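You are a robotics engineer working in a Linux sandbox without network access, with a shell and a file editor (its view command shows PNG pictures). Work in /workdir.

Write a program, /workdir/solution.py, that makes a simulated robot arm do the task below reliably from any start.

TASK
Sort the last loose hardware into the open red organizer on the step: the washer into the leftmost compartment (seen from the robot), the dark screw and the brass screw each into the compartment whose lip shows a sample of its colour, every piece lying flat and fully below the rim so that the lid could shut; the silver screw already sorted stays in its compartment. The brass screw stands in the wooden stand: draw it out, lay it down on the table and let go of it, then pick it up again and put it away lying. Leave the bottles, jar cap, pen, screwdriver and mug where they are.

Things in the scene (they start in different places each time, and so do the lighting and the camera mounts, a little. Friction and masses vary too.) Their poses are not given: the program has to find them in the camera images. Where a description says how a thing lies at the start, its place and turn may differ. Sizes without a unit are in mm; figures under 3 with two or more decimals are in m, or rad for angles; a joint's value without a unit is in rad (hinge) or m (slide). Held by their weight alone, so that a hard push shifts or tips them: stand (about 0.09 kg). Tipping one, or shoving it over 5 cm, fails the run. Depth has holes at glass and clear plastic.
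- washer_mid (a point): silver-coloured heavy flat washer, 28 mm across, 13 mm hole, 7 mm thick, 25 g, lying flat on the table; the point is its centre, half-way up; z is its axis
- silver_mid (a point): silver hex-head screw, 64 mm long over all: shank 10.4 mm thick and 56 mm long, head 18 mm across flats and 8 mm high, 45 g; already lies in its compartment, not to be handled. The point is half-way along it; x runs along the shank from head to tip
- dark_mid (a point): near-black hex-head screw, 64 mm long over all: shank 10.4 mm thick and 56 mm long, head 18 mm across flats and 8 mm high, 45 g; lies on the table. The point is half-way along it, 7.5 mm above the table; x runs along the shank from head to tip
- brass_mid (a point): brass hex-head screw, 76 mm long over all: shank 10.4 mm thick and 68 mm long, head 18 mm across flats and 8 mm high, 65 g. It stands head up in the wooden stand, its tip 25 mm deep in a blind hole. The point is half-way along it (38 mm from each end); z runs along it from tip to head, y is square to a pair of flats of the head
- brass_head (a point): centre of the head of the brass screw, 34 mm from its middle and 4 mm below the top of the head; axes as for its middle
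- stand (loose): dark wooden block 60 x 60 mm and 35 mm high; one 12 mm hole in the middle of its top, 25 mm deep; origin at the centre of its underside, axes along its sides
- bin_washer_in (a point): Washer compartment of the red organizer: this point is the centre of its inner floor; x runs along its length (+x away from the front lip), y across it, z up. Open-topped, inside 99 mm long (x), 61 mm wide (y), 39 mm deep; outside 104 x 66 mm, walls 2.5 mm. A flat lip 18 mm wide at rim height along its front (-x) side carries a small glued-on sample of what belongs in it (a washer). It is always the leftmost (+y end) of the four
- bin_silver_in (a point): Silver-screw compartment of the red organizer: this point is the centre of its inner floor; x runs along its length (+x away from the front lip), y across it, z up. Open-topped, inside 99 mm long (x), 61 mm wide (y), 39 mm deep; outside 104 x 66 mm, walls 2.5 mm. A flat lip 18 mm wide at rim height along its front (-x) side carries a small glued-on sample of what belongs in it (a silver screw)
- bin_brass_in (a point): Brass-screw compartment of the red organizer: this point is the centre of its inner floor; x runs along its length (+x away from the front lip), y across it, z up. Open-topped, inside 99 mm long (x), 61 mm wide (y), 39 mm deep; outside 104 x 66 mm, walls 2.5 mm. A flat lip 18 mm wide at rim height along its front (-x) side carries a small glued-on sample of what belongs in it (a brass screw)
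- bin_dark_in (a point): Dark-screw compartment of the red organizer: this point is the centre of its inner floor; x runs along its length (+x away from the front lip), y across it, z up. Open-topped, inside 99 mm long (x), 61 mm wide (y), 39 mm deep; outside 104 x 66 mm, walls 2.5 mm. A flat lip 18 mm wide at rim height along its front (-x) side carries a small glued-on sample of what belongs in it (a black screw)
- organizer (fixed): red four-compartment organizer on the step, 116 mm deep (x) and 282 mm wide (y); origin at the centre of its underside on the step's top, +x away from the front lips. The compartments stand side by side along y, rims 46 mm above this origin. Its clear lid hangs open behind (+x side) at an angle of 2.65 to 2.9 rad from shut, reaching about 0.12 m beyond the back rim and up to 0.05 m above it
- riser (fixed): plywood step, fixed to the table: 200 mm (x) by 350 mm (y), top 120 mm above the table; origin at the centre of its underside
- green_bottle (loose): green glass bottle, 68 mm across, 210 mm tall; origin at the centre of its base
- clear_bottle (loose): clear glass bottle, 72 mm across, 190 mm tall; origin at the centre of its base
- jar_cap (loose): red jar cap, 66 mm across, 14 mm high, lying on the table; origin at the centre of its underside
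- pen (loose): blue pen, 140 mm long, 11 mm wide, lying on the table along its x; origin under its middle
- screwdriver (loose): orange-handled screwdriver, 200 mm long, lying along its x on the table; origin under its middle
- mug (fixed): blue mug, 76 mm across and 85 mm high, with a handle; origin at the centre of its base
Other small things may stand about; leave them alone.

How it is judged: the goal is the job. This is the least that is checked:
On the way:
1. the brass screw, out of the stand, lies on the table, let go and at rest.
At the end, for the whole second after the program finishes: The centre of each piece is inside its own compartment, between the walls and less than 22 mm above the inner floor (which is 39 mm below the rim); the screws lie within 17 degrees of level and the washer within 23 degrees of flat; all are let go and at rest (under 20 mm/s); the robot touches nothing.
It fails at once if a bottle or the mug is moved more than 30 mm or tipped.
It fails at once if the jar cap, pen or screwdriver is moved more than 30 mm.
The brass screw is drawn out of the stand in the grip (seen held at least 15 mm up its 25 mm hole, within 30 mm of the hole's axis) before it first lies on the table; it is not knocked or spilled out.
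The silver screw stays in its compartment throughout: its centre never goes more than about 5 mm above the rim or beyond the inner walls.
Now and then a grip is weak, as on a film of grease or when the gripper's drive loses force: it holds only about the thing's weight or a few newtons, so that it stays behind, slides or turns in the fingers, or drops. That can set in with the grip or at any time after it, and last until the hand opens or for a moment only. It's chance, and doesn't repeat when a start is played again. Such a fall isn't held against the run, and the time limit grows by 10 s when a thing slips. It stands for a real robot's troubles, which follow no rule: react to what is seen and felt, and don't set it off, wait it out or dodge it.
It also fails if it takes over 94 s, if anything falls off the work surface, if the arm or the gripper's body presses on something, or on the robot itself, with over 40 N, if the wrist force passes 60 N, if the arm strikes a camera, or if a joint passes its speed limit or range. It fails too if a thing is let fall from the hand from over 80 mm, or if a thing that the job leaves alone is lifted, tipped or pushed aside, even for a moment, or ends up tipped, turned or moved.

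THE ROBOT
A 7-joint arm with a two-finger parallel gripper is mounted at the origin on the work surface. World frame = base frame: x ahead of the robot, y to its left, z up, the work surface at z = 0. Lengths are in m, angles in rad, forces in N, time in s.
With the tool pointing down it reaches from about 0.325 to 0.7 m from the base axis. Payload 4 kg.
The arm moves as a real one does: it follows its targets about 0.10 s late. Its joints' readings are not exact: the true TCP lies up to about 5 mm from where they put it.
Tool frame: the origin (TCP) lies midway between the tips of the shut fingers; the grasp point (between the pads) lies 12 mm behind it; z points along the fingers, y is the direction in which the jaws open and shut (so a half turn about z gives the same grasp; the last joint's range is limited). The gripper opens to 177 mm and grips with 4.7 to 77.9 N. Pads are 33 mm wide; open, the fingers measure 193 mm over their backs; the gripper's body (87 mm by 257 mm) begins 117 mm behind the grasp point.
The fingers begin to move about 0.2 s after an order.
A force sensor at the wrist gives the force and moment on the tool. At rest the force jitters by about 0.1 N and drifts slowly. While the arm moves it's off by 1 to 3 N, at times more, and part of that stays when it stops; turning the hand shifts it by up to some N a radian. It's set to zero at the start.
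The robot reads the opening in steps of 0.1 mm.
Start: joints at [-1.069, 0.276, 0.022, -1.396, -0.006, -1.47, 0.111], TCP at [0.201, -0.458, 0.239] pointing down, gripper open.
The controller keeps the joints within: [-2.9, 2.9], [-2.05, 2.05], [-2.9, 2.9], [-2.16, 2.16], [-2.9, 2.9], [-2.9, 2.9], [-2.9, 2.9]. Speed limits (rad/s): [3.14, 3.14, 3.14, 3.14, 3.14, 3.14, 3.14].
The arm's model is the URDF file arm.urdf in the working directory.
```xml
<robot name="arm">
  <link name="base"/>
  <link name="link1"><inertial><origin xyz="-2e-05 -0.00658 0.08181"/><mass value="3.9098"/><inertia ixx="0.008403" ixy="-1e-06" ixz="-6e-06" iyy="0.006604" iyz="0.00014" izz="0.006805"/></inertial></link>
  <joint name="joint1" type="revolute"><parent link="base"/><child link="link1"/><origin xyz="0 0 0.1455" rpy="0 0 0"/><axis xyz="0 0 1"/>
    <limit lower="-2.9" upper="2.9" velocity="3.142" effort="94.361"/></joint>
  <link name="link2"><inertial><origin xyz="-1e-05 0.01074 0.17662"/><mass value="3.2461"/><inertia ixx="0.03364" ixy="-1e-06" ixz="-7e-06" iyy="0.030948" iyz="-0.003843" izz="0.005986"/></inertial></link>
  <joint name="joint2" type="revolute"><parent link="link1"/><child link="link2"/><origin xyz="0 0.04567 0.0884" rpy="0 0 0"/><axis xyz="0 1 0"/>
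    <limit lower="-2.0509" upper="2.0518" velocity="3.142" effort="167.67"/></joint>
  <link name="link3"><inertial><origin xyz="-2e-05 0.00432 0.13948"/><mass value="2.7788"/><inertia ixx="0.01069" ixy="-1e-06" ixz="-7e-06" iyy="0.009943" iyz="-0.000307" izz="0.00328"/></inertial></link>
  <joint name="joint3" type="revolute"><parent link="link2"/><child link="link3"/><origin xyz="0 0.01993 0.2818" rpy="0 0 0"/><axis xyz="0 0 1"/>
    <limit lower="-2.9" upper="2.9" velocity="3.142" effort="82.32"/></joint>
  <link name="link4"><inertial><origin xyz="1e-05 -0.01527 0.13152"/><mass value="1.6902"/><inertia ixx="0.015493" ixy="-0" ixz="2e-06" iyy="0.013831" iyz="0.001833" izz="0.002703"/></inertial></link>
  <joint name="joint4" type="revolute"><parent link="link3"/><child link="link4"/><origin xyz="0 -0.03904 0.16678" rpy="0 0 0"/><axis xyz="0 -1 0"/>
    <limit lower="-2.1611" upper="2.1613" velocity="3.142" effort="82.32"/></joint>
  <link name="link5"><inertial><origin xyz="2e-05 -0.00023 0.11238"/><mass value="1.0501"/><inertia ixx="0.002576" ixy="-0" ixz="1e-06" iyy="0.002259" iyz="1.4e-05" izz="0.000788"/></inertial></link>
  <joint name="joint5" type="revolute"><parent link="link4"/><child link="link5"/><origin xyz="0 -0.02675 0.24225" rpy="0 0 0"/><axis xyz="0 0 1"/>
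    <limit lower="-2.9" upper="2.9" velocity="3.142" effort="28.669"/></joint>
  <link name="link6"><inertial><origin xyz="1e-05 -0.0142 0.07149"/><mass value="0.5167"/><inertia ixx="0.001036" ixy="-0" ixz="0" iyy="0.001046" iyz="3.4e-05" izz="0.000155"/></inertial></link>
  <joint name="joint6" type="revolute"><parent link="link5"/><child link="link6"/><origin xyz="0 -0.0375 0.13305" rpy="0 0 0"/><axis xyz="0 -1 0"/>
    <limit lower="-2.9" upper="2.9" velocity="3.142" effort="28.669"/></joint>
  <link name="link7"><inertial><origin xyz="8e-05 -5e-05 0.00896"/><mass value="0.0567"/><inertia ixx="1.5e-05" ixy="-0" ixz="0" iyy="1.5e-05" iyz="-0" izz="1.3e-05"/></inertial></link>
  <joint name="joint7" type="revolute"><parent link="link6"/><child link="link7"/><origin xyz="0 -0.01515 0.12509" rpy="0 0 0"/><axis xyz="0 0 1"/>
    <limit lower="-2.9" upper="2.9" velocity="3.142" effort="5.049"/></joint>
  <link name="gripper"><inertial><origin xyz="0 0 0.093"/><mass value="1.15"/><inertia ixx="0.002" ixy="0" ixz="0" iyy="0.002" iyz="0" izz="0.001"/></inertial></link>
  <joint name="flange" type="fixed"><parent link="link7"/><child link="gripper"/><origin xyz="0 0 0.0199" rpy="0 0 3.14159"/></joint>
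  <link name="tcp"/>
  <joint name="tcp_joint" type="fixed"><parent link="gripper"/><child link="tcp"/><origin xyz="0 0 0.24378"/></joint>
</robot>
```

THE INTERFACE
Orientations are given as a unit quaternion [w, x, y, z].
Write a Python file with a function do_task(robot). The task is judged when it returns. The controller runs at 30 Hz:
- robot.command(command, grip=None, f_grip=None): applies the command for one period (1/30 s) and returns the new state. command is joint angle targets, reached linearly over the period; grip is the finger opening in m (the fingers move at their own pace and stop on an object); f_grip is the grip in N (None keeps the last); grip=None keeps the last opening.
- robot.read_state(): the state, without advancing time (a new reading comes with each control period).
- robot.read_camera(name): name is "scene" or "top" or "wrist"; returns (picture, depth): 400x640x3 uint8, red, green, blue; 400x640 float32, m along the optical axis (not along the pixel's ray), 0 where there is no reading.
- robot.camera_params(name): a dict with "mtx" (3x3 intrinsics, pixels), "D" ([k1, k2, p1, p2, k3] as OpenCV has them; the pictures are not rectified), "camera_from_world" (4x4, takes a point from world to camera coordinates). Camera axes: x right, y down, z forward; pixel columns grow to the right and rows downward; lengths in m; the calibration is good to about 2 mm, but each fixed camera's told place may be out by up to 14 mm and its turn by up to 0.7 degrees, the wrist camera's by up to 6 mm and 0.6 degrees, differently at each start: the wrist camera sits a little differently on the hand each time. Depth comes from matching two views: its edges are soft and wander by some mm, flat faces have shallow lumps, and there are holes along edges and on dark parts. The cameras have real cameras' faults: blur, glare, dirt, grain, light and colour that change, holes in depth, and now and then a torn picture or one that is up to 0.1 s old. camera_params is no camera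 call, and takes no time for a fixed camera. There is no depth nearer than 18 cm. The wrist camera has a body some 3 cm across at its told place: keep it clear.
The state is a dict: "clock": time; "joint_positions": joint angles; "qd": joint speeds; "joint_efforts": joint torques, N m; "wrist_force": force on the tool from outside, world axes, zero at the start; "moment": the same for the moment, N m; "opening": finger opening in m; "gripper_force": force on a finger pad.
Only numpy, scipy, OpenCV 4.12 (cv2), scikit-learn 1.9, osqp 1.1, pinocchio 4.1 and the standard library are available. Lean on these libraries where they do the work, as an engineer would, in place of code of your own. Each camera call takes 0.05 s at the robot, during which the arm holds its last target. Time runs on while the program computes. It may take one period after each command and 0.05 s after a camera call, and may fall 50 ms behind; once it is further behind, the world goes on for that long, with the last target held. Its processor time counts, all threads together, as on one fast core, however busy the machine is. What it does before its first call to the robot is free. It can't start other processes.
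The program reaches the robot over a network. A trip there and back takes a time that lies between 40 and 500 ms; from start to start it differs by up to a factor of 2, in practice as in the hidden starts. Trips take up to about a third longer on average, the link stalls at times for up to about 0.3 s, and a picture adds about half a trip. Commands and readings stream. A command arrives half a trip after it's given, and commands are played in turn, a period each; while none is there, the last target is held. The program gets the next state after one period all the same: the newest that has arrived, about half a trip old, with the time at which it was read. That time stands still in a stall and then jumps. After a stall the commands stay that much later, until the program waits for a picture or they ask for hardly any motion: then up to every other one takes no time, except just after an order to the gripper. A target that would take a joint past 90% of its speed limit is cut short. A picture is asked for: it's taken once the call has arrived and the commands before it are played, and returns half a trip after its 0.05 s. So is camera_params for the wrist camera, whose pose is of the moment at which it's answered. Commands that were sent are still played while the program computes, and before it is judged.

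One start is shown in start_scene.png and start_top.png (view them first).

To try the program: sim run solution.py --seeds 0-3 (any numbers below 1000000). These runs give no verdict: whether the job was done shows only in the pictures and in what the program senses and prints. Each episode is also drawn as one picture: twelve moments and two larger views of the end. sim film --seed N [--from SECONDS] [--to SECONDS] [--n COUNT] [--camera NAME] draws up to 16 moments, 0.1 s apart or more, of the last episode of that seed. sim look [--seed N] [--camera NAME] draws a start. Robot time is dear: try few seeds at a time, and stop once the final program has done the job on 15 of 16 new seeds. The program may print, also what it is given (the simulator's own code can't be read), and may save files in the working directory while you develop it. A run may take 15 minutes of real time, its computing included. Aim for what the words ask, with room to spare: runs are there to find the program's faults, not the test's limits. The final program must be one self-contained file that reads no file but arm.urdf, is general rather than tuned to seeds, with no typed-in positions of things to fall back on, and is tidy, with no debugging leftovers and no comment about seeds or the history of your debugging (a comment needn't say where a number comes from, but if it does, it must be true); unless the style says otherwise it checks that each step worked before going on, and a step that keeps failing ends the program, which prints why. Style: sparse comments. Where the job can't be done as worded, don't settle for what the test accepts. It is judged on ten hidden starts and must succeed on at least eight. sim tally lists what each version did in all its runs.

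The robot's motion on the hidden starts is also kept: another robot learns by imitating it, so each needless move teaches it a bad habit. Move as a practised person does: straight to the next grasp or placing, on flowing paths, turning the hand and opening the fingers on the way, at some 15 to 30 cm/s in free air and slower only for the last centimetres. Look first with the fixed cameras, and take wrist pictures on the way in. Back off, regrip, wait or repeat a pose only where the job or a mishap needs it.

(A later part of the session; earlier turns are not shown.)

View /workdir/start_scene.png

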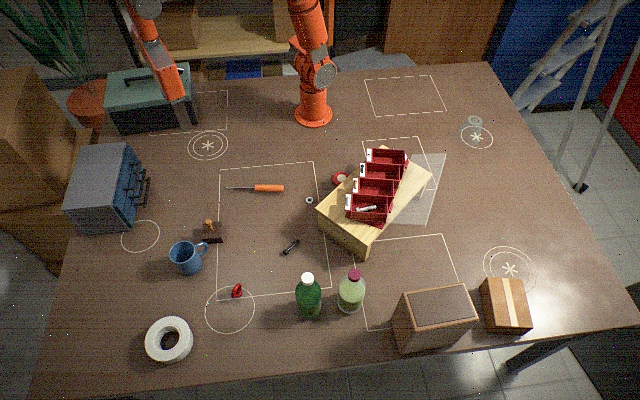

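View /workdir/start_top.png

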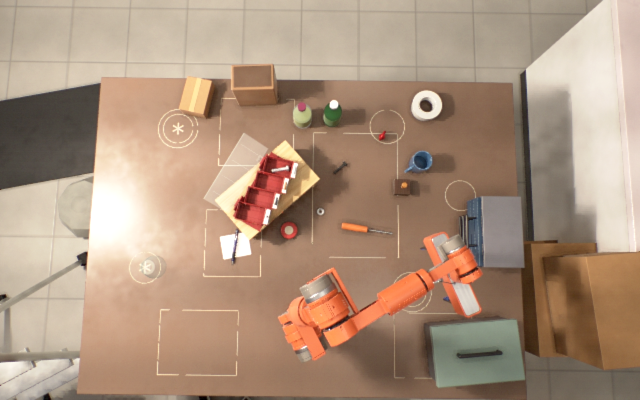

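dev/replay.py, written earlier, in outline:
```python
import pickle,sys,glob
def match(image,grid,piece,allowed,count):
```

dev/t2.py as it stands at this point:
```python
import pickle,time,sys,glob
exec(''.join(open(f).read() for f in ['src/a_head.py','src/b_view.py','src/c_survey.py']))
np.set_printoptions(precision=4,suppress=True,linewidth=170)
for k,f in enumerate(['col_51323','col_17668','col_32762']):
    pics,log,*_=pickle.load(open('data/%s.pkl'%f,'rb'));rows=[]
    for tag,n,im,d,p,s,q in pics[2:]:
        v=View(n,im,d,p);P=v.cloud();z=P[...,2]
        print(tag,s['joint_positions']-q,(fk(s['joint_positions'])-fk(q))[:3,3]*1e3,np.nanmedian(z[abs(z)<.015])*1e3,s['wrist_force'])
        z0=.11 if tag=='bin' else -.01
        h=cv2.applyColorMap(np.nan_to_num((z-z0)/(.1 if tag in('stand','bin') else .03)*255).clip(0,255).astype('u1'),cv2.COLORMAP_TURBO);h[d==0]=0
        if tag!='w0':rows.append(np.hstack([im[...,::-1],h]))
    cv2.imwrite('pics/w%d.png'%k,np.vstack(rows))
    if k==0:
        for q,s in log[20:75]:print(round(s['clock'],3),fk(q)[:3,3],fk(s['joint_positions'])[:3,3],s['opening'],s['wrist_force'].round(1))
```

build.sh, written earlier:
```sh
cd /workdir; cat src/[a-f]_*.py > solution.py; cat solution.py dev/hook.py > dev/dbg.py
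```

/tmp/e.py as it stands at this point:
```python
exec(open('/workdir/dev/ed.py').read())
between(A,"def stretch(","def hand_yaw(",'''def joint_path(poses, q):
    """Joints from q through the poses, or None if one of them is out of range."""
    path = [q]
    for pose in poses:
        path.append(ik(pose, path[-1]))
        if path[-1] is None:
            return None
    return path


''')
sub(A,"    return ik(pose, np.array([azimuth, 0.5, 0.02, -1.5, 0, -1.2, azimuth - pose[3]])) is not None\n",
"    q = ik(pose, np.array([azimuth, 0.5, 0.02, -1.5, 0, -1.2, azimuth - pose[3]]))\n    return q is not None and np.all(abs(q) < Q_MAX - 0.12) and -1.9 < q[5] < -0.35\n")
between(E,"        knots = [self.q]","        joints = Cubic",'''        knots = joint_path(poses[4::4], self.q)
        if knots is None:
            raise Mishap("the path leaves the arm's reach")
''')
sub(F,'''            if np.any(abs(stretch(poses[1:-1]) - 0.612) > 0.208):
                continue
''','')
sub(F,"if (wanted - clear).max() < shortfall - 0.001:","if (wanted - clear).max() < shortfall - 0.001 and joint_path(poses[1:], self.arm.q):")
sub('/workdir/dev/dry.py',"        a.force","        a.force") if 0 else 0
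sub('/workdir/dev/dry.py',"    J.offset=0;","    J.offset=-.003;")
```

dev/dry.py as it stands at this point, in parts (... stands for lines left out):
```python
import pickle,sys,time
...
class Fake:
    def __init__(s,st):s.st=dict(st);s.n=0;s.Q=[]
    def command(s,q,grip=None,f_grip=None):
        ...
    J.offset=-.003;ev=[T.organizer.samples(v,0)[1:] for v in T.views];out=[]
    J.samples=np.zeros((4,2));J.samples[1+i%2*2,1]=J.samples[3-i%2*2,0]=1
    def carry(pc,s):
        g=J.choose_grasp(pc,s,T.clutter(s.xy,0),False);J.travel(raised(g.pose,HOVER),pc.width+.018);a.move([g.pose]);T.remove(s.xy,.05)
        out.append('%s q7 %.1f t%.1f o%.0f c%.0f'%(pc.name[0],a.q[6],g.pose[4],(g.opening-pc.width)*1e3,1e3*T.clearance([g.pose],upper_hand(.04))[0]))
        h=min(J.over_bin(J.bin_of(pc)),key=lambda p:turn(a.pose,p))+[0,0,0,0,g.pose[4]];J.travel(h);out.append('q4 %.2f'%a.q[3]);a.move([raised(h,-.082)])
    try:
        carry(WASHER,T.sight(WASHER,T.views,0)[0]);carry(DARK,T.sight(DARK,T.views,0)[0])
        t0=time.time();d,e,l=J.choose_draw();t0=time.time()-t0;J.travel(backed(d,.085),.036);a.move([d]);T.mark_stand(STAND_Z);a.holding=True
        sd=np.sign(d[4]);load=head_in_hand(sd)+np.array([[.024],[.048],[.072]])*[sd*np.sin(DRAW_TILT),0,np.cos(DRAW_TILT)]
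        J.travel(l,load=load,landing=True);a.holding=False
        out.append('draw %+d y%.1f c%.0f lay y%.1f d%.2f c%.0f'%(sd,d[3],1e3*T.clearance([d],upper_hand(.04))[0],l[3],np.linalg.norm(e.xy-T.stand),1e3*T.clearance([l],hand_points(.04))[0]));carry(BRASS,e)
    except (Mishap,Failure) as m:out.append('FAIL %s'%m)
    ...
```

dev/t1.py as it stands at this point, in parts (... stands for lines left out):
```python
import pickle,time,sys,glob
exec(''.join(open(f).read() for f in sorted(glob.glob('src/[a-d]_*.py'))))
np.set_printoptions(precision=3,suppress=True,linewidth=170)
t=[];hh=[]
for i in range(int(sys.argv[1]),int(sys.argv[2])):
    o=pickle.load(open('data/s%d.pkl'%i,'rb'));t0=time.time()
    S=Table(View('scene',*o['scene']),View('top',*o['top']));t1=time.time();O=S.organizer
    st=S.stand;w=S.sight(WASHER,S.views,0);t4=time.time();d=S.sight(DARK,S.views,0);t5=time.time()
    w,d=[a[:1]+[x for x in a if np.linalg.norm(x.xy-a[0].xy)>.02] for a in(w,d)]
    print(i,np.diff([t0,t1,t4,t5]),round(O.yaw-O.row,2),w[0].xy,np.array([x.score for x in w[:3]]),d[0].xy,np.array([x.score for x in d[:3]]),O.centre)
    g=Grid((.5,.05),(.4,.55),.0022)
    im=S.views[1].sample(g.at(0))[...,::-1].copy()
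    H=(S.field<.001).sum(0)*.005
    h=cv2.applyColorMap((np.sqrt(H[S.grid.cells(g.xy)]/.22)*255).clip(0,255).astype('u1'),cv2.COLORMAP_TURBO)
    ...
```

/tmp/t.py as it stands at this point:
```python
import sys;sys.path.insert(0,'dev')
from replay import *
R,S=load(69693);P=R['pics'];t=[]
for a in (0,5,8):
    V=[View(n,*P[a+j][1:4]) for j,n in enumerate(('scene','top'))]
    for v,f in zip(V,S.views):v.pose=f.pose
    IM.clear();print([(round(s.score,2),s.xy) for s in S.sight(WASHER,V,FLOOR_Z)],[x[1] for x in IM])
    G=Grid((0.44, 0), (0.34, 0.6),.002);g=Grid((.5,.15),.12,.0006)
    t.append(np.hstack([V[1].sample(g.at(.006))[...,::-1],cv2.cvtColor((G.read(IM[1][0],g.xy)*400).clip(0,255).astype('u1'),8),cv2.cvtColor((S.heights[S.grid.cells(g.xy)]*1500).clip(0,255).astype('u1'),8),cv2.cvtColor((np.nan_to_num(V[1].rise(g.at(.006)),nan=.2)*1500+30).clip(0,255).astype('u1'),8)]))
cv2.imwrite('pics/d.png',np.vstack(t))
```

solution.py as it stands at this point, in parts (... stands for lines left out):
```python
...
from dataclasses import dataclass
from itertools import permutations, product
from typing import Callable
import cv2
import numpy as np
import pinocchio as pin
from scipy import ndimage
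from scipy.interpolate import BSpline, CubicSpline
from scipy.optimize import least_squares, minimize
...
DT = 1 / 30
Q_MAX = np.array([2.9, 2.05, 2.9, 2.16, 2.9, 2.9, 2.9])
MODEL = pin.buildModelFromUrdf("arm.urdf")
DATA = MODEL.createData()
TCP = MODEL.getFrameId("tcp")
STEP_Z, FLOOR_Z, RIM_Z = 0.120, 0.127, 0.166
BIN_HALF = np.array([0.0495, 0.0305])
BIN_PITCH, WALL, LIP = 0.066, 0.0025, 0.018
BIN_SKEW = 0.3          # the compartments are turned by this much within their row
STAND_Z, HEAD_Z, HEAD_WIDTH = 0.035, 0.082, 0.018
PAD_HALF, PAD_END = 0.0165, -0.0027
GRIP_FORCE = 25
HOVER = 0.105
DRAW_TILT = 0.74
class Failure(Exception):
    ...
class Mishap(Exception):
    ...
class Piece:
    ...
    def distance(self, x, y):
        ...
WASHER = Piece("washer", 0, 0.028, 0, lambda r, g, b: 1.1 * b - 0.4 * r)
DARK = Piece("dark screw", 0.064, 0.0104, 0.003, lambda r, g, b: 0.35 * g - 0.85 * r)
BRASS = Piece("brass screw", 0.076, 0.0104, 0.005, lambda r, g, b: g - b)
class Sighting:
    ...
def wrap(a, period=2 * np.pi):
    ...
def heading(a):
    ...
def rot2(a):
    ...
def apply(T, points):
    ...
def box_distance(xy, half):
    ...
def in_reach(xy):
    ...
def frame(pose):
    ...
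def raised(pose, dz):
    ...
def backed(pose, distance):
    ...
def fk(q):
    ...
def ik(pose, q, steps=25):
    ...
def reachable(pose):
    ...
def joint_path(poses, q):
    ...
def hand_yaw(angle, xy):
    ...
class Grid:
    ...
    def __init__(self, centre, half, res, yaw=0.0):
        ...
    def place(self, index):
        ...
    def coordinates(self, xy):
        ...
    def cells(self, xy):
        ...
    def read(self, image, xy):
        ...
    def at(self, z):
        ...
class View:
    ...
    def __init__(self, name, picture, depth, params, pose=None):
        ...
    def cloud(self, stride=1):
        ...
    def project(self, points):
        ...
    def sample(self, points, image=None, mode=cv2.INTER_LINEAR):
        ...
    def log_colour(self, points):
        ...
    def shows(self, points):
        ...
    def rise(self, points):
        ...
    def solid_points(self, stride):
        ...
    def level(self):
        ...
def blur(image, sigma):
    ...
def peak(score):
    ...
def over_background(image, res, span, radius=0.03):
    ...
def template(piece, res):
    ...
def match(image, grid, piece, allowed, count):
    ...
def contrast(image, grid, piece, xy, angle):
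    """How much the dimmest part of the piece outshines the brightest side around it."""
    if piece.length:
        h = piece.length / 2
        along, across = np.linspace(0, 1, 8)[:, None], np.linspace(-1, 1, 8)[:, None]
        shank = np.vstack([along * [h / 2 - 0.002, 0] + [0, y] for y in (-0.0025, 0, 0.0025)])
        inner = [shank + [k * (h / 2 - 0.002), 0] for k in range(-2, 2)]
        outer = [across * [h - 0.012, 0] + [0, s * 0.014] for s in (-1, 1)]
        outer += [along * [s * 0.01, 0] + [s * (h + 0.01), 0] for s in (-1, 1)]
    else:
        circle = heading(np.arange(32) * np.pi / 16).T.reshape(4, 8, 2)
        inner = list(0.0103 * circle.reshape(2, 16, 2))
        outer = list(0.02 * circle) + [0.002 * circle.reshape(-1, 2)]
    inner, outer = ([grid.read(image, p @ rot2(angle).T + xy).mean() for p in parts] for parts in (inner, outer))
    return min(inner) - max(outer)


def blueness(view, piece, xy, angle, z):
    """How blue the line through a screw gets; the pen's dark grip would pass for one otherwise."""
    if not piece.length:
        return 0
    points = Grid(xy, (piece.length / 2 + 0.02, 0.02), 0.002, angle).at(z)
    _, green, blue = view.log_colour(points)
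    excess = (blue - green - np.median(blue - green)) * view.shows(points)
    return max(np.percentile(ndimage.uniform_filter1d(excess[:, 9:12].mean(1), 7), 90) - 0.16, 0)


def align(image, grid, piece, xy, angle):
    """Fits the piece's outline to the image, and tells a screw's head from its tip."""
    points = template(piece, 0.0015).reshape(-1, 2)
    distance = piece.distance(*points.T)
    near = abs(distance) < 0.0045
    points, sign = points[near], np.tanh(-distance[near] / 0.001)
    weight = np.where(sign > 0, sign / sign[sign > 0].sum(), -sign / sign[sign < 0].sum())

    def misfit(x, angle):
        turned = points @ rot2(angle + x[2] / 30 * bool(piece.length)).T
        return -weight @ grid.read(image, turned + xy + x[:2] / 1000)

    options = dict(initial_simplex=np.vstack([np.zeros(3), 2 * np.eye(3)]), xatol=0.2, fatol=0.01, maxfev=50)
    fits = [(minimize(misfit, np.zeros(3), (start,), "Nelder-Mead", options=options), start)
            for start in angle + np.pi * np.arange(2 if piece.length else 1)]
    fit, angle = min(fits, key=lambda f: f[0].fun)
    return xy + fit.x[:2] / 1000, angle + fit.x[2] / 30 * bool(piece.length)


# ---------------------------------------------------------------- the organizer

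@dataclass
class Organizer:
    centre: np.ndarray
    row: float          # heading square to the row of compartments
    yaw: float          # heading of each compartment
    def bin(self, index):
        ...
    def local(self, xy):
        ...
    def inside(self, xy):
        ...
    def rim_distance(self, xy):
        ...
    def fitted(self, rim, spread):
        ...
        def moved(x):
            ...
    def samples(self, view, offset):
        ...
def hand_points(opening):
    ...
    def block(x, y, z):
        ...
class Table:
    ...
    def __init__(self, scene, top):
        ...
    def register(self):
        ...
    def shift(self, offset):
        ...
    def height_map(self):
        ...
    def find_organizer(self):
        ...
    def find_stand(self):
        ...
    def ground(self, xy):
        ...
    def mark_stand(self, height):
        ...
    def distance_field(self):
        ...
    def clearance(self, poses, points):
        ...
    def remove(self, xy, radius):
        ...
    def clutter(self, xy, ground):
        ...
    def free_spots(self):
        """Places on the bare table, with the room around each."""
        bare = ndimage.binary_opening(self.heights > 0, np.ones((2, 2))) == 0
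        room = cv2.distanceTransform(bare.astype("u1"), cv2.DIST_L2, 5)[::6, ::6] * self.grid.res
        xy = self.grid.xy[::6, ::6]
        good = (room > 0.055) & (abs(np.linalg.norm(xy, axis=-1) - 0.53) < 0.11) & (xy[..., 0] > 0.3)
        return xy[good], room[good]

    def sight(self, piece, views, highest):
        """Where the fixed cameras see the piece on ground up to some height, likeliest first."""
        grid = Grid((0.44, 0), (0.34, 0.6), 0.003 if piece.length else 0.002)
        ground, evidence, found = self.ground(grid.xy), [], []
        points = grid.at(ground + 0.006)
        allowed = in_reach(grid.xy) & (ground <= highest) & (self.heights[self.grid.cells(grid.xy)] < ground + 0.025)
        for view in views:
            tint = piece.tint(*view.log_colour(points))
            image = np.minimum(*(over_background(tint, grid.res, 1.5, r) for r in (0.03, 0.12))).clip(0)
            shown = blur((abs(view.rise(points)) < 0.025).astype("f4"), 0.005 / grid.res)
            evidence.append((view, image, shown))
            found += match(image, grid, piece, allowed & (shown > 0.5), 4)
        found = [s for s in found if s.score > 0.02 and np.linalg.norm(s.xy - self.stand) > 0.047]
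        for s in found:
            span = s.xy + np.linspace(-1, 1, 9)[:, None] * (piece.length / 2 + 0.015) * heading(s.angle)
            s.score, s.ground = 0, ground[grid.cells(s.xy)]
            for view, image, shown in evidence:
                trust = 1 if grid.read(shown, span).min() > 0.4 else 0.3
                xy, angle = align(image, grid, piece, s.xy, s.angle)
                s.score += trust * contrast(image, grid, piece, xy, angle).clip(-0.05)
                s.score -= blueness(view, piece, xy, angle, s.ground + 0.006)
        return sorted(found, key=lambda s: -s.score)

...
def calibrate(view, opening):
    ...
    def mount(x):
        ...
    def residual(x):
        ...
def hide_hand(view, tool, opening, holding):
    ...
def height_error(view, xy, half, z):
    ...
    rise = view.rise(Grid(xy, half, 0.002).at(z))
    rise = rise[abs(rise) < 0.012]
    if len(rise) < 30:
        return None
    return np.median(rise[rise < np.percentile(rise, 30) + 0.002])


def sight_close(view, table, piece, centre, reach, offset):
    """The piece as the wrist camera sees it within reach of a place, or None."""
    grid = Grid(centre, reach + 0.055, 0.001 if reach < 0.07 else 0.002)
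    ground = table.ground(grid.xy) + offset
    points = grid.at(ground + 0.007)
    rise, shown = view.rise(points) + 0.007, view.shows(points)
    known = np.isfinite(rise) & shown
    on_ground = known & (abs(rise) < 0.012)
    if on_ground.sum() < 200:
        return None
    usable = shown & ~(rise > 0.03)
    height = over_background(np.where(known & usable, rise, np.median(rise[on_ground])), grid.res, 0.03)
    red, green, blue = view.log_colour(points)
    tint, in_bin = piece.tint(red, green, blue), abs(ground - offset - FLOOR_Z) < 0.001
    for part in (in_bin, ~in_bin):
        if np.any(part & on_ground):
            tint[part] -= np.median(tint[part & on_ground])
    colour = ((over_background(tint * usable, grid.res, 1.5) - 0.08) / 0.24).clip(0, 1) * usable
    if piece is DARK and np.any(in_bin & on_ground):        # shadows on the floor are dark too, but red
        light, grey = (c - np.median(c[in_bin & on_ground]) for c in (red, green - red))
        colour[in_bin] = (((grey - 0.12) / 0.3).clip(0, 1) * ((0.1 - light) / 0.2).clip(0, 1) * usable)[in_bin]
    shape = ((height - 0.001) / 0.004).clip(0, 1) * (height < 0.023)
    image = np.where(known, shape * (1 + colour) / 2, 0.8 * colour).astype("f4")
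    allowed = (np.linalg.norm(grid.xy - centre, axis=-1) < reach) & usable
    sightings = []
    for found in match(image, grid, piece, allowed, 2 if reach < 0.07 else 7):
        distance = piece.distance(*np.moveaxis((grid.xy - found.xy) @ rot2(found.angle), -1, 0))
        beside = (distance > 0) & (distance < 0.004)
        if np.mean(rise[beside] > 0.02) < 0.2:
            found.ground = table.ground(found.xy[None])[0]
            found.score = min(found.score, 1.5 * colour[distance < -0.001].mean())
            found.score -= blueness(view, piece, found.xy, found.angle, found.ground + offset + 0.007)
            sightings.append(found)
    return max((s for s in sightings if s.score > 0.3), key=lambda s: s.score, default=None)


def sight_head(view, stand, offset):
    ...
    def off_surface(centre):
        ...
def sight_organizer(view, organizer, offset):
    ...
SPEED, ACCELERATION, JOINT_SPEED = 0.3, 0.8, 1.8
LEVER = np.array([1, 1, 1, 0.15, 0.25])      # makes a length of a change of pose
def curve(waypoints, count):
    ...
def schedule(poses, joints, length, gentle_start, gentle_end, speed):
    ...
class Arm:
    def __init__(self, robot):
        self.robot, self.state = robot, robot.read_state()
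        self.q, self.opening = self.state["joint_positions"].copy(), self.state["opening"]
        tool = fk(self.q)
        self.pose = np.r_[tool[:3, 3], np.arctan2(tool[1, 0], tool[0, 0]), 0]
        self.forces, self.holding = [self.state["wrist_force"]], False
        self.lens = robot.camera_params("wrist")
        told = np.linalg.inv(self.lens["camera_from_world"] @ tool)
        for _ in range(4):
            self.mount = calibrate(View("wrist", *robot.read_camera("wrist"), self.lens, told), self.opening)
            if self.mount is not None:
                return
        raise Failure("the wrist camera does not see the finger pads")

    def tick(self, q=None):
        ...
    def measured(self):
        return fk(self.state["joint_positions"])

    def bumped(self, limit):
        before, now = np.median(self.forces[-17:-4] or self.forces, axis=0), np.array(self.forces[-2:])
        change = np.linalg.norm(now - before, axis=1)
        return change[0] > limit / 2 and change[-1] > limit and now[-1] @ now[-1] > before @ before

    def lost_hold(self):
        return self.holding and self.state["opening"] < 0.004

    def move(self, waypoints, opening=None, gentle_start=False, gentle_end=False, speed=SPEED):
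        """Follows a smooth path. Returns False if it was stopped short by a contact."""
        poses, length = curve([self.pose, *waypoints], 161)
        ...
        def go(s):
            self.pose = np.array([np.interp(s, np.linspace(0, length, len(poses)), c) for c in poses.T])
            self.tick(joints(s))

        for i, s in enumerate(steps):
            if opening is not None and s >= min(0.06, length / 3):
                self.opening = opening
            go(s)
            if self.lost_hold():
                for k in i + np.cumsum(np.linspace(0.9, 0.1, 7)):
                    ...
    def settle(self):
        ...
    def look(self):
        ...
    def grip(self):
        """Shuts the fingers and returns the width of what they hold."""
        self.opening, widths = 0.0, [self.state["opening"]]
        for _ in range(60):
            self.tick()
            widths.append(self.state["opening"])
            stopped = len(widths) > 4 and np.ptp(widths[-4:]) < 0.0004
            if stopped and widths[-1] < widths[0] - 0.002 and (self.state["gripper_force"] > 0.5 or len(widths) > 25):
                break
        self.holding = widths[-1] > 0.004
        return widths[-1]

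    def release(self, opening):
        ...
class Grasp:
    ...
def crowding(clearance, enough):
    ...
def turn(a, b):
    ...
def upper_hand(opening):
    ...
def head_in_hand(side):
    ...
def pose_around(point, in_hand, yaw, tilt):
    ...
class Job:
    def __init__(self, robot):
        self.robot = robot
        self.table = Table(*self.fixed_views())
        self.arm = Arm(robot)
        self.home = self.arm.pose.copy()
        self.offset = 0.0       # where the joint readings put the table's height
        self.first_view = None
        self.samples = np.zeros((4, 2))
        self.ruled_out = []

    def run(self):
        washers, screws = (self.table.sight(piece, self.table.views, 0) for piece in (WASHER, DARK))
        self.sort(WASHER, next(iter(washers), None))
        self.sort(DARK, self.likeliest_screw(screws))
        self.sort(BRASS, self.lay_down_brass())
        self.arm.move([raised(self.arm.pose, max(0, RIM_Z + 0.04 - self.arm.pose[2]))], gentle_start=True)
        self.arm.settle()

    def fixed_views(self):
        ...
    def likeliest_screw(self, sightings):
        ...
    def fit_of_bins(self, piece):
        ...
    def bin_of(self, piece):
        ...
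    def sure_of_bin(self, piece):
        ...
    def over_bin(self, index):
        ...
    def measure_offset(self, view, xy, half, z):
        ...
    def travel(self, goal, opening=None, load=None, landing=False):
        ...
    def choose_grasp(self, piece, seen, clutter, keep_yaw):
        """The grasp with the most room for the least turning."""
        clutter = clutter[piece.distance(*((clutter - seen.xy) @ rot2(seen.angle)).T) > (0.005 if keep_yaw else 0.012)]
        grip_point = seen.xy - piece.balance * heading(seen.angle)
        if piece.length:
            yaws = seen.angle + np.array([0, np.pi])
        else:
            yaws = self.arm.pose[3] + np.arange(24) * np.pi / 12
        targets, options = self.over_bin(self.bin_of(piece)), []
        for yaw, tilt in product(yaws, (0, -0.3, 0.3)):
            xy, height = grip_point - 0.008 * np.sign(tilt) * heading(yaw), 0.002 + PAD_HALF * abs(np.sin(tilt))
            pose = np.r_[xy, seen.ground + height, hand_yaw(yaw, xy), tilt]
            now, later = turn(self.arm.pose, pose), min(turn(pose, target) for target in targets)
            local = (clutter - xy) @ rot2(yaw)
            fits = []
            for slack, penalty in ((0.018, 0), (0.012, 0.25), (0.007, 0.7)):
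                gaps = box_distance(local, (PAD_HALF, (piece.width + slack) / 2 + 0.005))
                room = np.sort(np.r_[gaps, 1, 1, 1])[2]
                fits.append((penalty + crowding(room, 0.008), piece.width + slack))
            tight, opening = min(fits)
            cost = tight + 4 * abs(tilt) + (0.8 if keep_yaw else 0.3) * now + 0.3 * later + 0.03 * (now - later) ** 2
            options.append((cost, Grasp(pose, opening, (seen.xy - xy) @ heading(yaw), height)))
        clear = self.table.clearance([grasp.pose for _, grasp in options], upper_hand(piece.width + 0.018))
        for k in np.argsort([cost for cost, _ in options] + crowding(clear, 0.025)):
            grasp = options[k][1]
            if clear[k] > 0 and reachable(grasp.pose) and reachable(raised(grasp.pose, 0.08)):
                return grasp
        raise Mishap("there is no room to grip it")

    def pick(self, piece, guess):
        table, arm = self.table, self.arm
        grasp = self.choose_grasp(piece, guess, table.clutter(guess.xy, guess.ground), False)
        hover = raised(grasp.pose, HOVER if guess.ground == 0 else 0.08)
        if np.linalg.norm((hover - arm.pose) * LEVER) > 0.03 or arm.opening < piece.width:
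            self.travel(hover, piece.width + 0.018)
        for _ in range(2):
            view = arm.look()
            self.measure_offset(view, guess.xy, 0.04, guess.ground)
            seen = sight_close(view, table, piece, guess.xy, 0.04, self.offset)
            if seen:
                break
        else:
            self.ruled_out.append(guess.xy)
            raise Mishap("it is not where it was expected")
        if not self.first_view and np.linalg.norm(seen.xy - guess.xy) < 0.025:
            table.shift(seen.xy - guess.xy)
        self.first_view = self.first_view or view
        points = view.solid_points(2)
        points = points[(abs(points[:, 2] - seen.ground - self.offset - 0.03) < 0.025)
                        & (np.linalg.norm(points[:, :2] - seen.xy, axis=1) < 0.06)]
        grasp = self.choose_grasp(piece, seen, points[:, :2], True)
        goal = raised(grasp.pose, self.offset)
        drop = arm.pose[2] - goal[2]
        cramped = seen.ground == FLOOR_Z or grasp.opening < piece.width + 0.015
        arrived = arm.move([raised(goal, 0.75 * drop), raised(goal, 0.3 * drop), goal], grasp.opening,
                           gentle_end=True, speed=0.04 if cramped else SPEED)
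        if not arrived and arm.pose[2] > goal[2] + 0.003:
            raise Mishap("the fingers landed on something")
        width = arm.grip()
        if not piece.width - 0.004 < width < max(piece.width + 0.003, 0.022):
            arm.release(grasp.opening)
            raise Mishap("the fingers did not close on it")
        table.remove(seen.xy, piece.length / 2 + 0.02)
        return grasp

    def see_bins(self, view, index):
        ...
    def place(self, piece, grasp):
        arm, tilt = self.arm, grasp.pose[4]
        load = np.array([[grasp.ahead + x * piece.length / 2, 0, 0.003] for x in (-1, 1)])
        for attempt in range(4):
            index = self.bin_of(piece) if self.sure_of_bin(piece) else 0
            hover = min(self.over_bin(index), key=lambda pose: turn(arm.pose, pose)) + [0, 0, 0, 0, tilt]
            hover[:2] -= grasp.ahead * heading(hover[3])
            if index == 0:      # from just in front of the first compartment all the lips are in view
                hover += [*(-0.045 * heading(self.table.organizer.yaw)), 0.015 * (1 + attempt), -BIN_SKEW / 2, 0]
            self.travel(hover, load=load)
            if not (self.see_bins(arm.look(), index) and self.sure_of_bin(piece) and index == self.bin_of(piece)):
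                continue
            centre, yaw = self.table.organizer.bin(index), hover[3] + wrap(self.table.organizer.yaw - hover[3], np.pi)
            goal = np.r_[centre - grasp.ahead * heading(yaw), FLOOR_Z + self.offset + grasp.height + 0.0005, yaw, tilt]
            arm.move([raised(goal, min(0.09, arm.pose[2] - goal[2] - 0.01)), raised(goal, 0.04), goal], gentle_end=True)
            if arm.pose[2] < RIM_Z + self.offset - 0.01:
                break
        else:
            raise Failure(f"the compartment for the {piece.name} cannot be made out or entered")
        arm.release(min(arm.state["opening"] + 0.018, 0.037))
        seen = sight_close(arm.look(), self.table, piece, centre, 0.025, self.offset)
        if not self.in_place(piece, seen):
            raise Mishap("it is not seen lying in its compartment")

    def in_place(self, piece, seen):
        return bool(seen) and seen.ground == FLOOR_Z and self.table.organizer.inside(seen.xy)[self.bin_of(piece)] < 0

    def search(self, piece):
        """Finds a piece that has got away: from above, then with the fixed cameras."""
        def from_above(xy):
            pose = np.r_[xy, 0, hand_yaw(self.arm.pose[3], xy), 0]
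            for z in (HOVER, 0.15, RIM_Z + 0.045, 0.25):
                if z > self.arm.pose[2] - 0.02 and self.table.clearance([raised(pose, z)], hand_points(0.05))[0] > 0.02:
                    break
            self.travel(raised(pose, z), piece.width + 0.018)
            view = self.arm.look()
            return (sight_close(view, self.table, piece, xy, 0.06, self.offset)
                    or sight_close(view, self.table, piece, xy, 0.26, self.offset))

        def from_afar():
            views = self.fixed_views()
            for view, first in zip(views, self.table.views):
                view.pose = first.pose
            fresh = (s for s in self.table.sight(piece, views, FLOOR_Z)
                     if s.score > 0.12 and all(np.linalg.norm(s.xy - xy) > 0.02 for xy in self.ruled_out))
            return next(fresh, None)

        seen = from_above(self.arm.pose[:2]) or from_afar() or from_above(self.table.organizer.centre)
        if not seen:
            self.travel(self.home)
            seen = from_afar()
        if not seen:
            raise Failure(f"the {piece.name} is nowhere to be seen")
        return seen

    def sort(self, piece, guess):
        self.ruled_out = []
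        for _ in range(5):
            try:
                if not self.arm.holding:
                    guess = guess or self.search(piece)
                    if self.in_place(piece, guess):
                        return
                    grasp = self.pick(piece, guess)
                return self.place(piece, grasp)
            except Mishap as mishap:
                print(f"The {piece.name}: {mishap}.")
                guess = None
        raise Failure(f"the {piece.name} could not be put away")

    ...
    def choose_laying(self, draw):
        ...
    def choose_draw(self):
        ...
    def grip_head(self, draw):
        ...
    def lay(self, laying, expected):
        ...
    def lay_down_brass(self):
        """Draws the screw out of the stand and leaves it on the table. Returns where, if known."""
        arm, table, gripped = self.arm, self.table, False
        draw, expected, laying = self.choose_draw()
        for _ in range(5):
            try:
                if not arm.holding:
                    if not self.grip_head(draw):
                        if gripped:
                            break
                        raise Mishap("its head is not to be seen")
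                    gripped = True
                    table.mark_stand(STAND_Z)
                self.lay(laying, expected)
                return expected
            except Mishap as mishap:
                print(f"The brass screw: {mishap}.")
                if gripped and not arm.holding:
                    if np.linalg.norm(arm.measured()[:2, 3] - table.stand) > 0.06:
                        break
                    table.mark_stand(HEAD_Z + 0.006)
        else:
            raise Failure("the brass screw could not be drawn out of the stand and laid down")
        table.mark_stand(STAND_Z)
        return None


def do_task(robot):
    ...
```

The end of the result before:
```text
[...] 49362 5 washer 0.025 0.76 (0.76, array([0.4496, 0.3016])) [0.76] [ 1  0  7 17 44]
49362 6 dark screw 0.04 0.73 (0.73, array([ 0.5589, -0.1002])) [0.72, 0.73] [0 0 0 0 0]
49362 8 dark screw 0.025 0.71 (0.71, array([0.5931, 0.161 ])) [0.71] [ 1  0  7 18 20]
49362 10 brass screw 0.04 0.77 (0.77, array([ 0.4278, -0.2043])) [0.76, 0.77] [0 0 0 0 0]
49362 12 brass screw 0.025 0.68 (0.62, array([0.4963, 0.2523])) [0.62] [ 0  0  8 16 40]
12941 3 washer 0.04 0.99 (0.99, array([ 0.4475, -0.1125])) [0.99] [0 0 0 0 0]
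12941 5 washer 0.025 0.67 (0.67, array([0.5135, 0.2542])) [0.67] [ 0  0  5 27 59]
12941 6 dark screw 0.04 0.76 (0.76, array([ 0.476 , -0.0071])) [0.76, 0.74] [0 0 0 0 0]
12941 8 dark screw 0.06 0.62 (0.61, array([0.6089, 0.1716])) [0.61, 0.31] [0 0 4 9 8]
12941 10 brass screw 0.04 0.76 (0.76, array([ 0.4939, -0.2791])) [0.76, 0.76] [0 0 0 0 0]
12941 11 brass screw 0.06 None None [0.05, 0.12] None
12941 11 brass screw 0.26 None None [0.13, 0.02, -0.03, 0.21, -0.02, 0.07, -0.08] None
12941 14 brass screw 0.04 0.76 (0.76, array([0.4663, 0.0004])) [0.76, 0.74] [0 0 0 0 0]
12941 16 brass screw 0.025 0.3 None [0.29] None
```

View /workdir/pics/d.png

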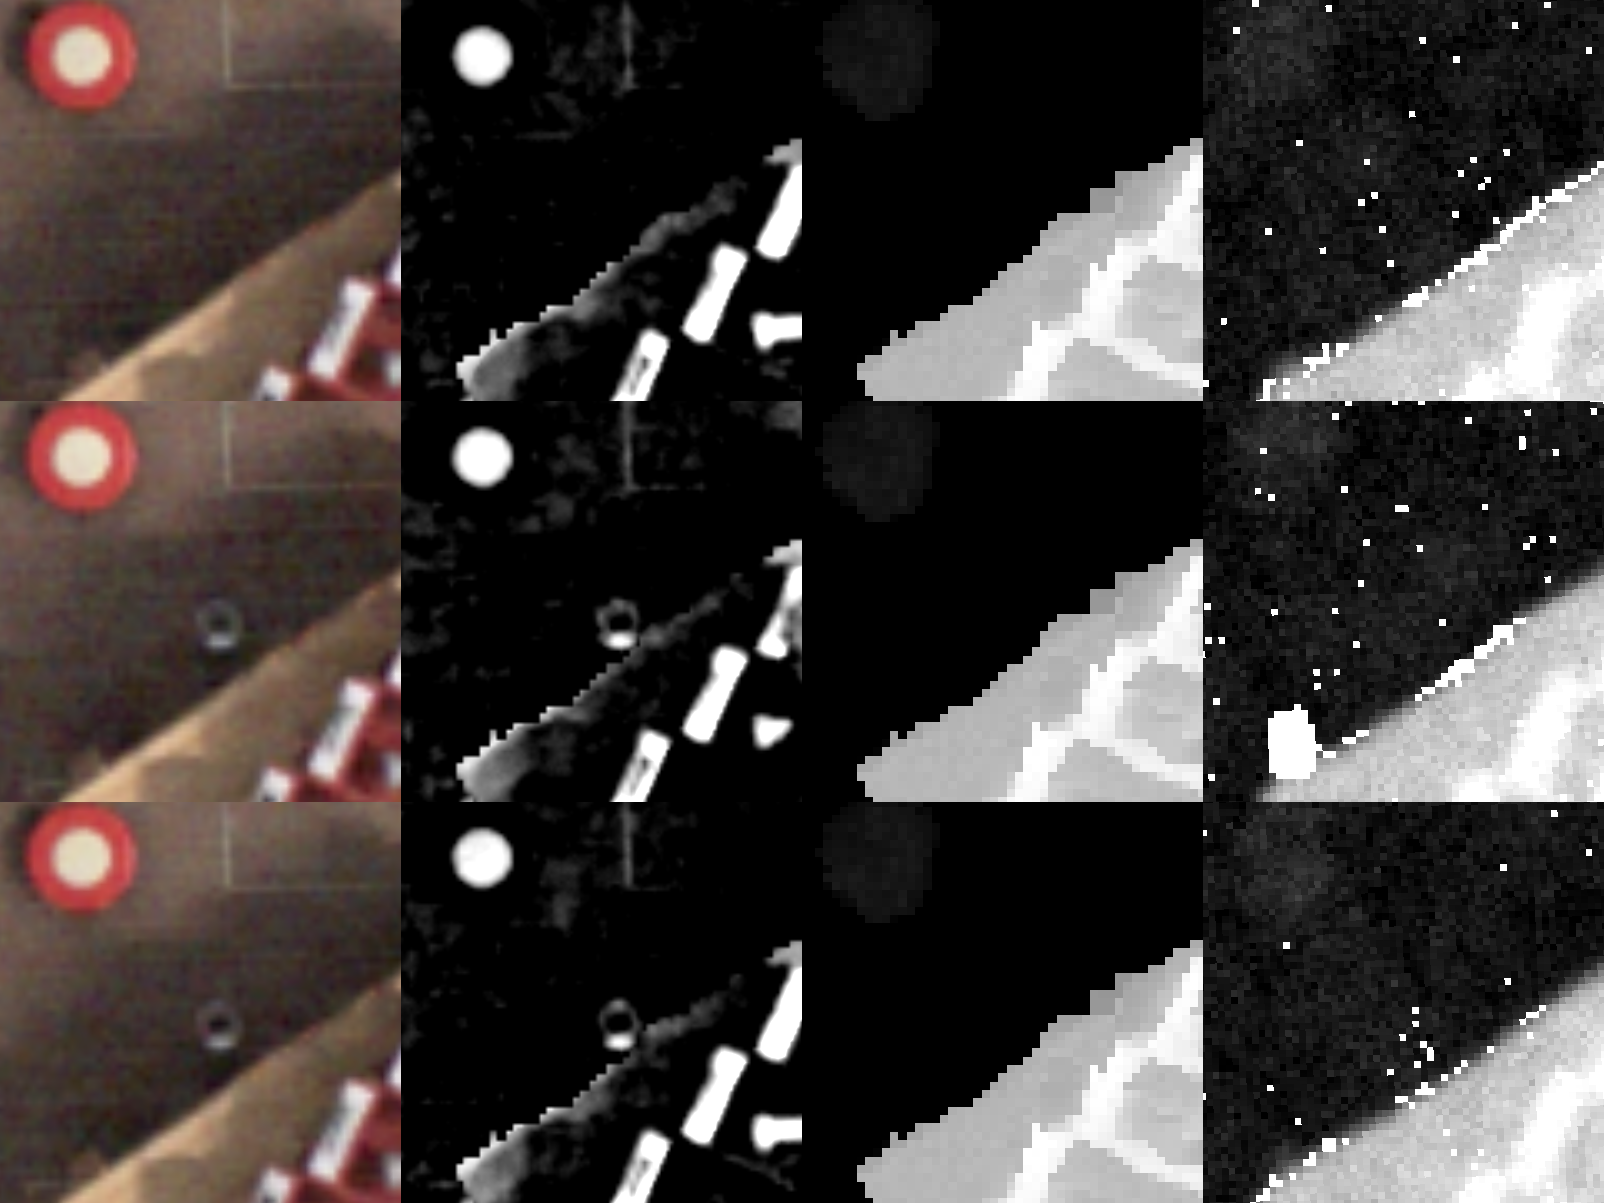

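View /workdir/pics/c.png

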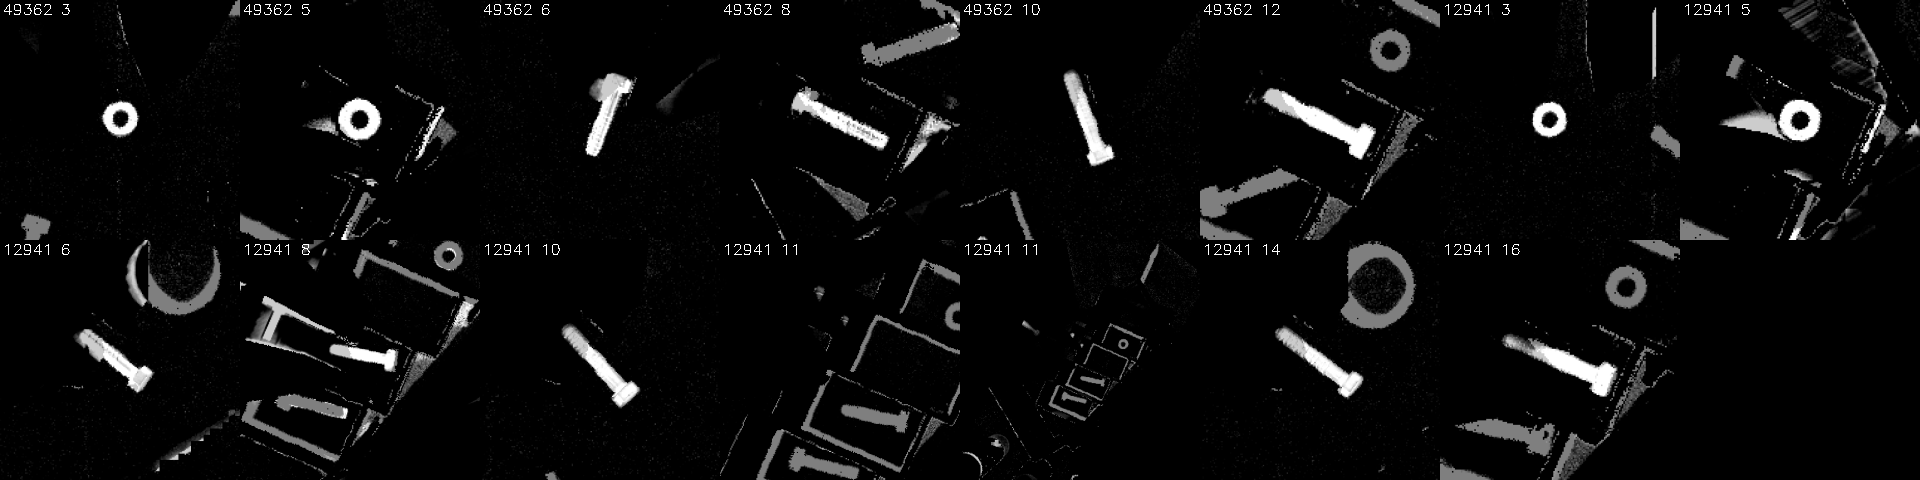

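```bash
cd /workdir; cat > /tmp/e.py <<'E'
exec(open('/workdir/dev/ed.py').read())
between(B,"    def misfit(x, angle)","# ---------------------------------------------------------------- the organizer",'''    def fit(xy, angle):
        def moved(x):
            return xy + x[:2] / 1000, angle + x[2] / 20 * bool(piece.length)

        def misfit(x):
            place, turned = moved(x)
            return -weight @ grid.read(image, points @ rot2(turned).T + place)

        options = dict(initial_simplex=np.vstack([np.zeros(3), 2 * np.eye(3)]) - 0.5, xatol=0.2, maxfev=60)
        best = minimize(misfit, np.zeros(3), method="Nelder-Mead", options=options)
        return best.fun, *moved(best.x)

    fits = [fit(xy, angle)]
    if piece.length:
        fits.append(fit(fits[0][1], fits[0][2] + np.pi))
    return min(fits, key=lambda f: f[0])[1:]


''')
between(C,"    def sight(self","        ground, evidence",'''    def sight(self, piece, views=None, moved=False):
        """Where the fixed cameras see the piece, likeliest first.

        One that has been moved may also lie on the step, and is new since the first pictures.
        """
        def standing_out(view):
            tint = piece.tint(*view.log_colour(points))
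            return np.minimum(*(over_background(tint, grid.res, 1.5, r) for r in (0.03, 0.12))).clip(0)

        grid = Grid((0.44, 0), (0.34, 0.6), 0.003 if piece.length else 0.002)
''')
between(C,"        allowed = in_reach(grid.xy) & (ground <=","            shown = blur",'''        allowed = in_reach(grid.xy) & (moved | (ground == 0)) & (self.heights[self.grid.cells(grid.xy)] < ground + 0.025)
        for view, first in zip(views or self.views, self.views):
            view.pose = first.pose
            image = standing_out(view)
            if moved:
                image = (image - 1.3 * cv2.dilate(standing_out(first), np.ones((3, 3)))).clip(0)
''')
sub(D,"def sight_close(view, table, piece, centre, reach, offset):","def sight_close(view, table, piece, centre, reach, offset, least=0.3):")
sub(D,"s.score > 0.3)","s.score > least)")
sub(D,'''            found.score = min(found.score, 1.5 * colour[distance < -0.001].mean())
            found.score -= blueness''','''            if piece.length:
                found.score = min(found.score, 1.5 * colour[distance < -0.001].mean())
                found.score -= blueness''')
sub(B,'''    if not piece.length:
        return 0
    points = Grid''','''    points = Grid''')
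sub(C,"                s.score -= blueness(view, piece, xy, angle, s.ground + 0.006)","                if piece.length:\n                    s.score -= blueness(view, piece, xy, angle, s.ground + 0.006)")
sub(E,"            if self.lost_hold():\n","            if self.holding and self.state[\"opening\"] < EMPTY:\n                self.lost_at = self.measured()[:2, 3]\n")
between(E,"    def lost_hold","    def move","")
sub(E,"widths[-1] > 0.004","widths[-1] > EMPTY")
sub(E,"LEVER =","EMPTY = 0.004                               # at a narrower opening nothing is held\nLEVER =")
sub(E,'''self.forces, self.holding = [self.state["wrist_force"]], False''','''self.forces, self.holding, self.lost_at = [self.state["wrist_force"]], False, None''')
sub(F,"self.table.sight(piece, self.table.views, 0)","self.table.sight(piece)")
sub(F,"centre, 0.025, self.offset)","centre, 0.025, self.offset, 0.2)")
sub(F,'''        return bool(seen) and seen.ground == FLOOR_Z and self.table.organizer.inside(seen.xy)[self.bin_of(piece)] < 0
''','''        return (bool(seen) and seen.ground == FLOOR_Z and self.sure_of_bin(piece)
                and self.table.organizer.inside(seen.xy)[self.bin_of(piece)] < 0)
''')
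between(F,"    def search(","    def sort(",'''    def search(self, piece):
        """Finds a piece that has got away, moving the hand only as far as it takes."""
        arm, table = self.arm, self.table

        def from_above(xy):
            pose = np.r_[xy, max(arm.pose[2], HOVER), hand_yaw(arm.pose[3], xy), 0]
            while pose[2] < 0.25 and table.clearance([pose], hand_points(0.05))[0] < 0.03:
                pose[2] += 0.02
            if not reachable(pose):
                return None
            self.travel(pose, piece.width + 0.018)
            view = arm.look()
            return sight_close(view, table, piece, xy, 0.06, self.offset) or sight_close(
                view, table, piece, xy, 0.26, self.offset)

        def from_afar():
            found = table.sight(piece, self.fixed_views(), moved=piece in self.handled)
            return next((s for s in found if s.score > 0.05
                         and all(np.linalg.norm(s.xy - xy) > 0.02 for xy in self.ruled_out)), None)

        seen = from_above(arm.pose[:2]) or from_afar()
        before_step = table.organizer.centre - 0.17 * heading(table.organizer.row)
        for xy in (arm.lost_at, before_step, table.organizer.centre):
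            if not seen and xy is not None:
                seen = from_above(xy)
        if not seen:
            self.travel(self.home)
            seen = from_afar()
        if not seen:
            raise Failure(f"the {piece.name} is nowhere to be seen")
        return seen

''')
sub(F,"        self.ruled_out = []\n\n    def run","        self.handled, self.ruled_out = {BRASS}, []\n\n    def run")
sub(F,"        table.remove(seen.xy, piece.length / 2 + 0.02)\n","        table.remove(seen.xy, piece.length / 2 + 0.02)\n        self.handled.add(piece)\n")
sub(F,'''                if gripped and not arm.holding:
                    if np.linalg.norm(arm.measured()[:2, 3] - table.stand) > 0.06:
                        break
                    table.mark_stand(HEAD_Z + 0.006)
''','''                if gripped and not arm.holding:
                    if np.linalg.norm(arm.lost_at - table.stand) > 0.04:
                        break
                    table.mark_stand(HEAD_Z + 0.006)
''')
for f in('dry.py','t1.py'):
    s=open('/workdir/dev/'+f).read().replace(',T.views,0)',')').replace(',S.views,0)',')');open('/workdir/dev/'+f,'w').write(s)
E
python /tmp/e.py; sh dev/build.sh; export OMP_NUM_THREADS=1; sed -i 's/S.sight(WASHER,V,FLOOR_Z)/S.sight(WASHER,V,a>0)/' /tmp/t.py; python /tmp/t.py;python dev/t1.py 0 40| cut -d']' -f1,3-5 | awk 'NR%3==0'; cat > /tmp/t2.py <<'E'
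import sys;sys.path.insert(0,'dev')
from replay import *
import time
for f in glob.glob('data/run_*.pkl'):
    try:R,S=load(f[9:-4])
    except Exception as e:print(f,e);continue
    first=True
    for k,pose,name,c,reach,off,res in R['ev']:
        n,im,d,p,s=R['pics'][k];v=View(n,im,d,R['lens'],pose);hide_hand(v,fk(s['joint_positions']),s['opening'],False)
        pc={x.name:x for x in(WASHER,DARK,BRASS)}[name]
        if first and res:S.shift(res[1]-c);first=False
        if np.linalg.norm(c-S.organizer.centre)<.15:S.organizer=sight_organizer(v,S.organizer,off) or S.organizer
        r=sight_close(v,S,pc,c,reach,off)
        if bool(r)!=bool(res) or r and (np.linalg.norm(r.xy-res[1])>.0012 or pc.length and abs(wrap(r.angle-res[2]))>.04 or r.score<.5):print(f,k,name,reach,res,r)
E
python /tmp/t2.py
```

```text
[(1.19, array([ 0.637 , -0.1815])), (1.19, array([ 0.639, -0.181]))] [[0.64, 0.01, -0.23, -0.18], [0.55, -0.03, -0.17, -0.24]]
[(0.25, array([0.5135, 0.1605]))] [[-0.13], [-0.09, 0.25, -0.2, -0.33]]
[(0.21, array([0.5135, 0.1605]))] [[], [0.21, 0.01]]
2 [0.146 0.164 0.279] [0.735] [ 0.379 -0.323] [ 0.391  0.001 -0.518
5 [0.149 0.166 0.277] [1.104] [ 0.428 -0.227] [ 0.344  0.033 -0.875
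8 [0.152 0.167 0.283] [1.178 0.041] [ 0.43  -0.075] [ 0.499  0.11  -0.032
11 [0.135 0.154 0.231] [0.3] [ 0.45  -0.053] [ 0.202 -0.003
14 [0.127 0.151 0.224] [0.749] [ 0.459 -0.21 ] [ 0.733 -0.778
17 [0.136 0.157 0.253] [1.069] [ 0.396 -0.222] [ 0.448 -0.527 -0.555
20 [0.153 0.165 0.289] [0.897] [ 0.532 -0.085] [ 0.497 -0.529 -0.529
23 [0.154 0.162 0.274] [1.21] [ 0.456 -0.123] [0.291 0.173 0.167
26 [0.141 0.159 0.266] [1.164] [ 0.469 -0.196] [0.461 0.059 0.052
29 [0.145 0.165 0.275] [0.764] [ 0.493 -0.178] [0.49  0.036 0.02 
32 [0.147 0.165 0.227] [1.269] [ 0.469 -0.168] [0.555
35 [0.142 0.162 0.26 ] [1.199] [ 0.517 -0.038] [ 0.614  0.014 -0.536
38 [0.145 0.163 0.244] [1.233] [ 0.598 -0.202] [ 0.423 -0.331 -0.418
data/run_49362.pkl 10 brass screw 0.04 (0.77224326, array([ 0.4278, -0.2043]), 0.36882067171993893, 0.0) Sighting(score=0.761069, xy=array([ 0.4267, -0.2051]), angle=3.5068915448186453, ground=0.0)
data/run_45862.pkl 10 dark screw 0.04 (0.5006745, array([ 0.5666, -0.166 ]), 1.1646513278631367, 0.0) Sighting(score=0.5345551, xy=array([ 0.5677, -0.1672]), angle=1.1632087931279644, ground=0.0)
data/run_45862.pkl 12 dark screw 0.06 (0.49892336, array([0.5538, 0.2633]), 1.1848572956020207, 0.127) Sighting(score=0.49864092, xy=array([0.5538, 0.2634]), angle=1.1870420423765837, ground=0.127)
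data/run_62547.pkl 8 dark screw 0.025 (0.35060215, array([0.4953, 0.1078]), 4.1028255677037135, 0.127) Sighting(score=0.4511212, xy=array([0.4948, 0.1072]), angle=4.10954364978398, ground=0.127)
data/run_12941.pkl 14 brass screw 0.04 (0.75581956, array([0.4663, 0.0004]), 4.067362418046001, 0.0) Sighting(score=0.76732963, xy=array([ 0.4655, -0.0005]), angle=4.054489535937209, ground=0.0)
data/run_12941.pkl 16 brass screw 0.025 (0.30096287, array([0.5629, 0.2086]), 4.311572433870247, 0.127) None
data/run_32616.pkl 6 dark screw 0.04 (0.775963, array([ 0.4924, -0.0971]), 4.934614996781687, 0.0) Sighting(score=0.7750802, xy=array([ 0.4913, -0.0956]), angle=4.888508768245801, ground=0.0)
data/run_32616.pkl 12 brass screw 0.025 (0.5116569, array([0.542 , 0.1321]), 4.4622712205611, 0.127) Sighting(score=0.45433325, xy=array([0.542, 0.132]), angle=4.45837095199072, ground=0.127)
data/run_25907.pkl 6 dark screw 0.04 (0.75172526, array([ 0.5444, -0.1671]), 3.1798516800438636, 0.0) Sighting(score=0.5341287, xy=array([ 0.5443, -0.1666]), angle=-0.06967904641030301, ground=0.0)
data/run_17668.pkl 8 dark screw 0.025 None Sighting(score=0.565408, xy=array([0.4435, 0.3153]), angle=4.507581297974048, ground=0.127)
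data/run_17668.pkl 9 dark screw 0.06 None Sighting(score=0.7068242, xy=array([0.4434, 0.3152]), angle=4.5152527386566, ground=0.127)
data/run_17668.pkl 9 dark screw 0.26 None Sighting(score=0.7501527, xy=array([0.4434, 0.315 ]), angle=4.52169574212219, ground=0.127)
data/run_17668.pkl 19 brass screw 0.04 (0.8561212, array([ 0.4863, -0.0435]), 1.479124250308514, 0.0) Sighting(score=0.8590883, xy=array([ 0.4857, -0.0475]), angle=1.4526901662907077, ground=0.0)
data/run_17668.pkl 20 brass screw 0.06 (0.77123815, array([ 0.4859, -0.045 ]), 1.474973227389416, 0.0) Sighting(score=0.74791944, xy=array([ 0.4857, -0.0464]), angle=1.4650795006341728, ground=0.0)
data/run_17668.pkl 21 brass screw 0.04 (0.77191633, array([ 0.4858, -0.046 ]), 1.4624134415866208, 0.0) Sighting(score=0.77910393, xy=array([ 0.4864, -0.0442]), angle=1.4168124931747463, ground=0.0)
data/run_45960.pkl 5 dark screw 0.3 (0.8280943, array([ 0.5873, -0.2644]), 2.303662447901216, 0.0) None
data/run_45960.pkl 6 dark screw 0.04 (0.63863766, array([ 0.5884, -0.2625]), 2.2950812557009, 0.0) Sighting(score=0.5808415, xy=array([ 0.5878, -0.2611]), angle=2.3076732025841857, ground=0.0)
data/run_62360.pkl 11 brass screw 0.04 (0.4382138, array([0.4725, 0.0343]), 2.4762765522589913, 0.0) Sighting(score=0.45477334, xy=array([0.4726, 0.0342]), angle=2.489631694795493, ground=0.0)
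```

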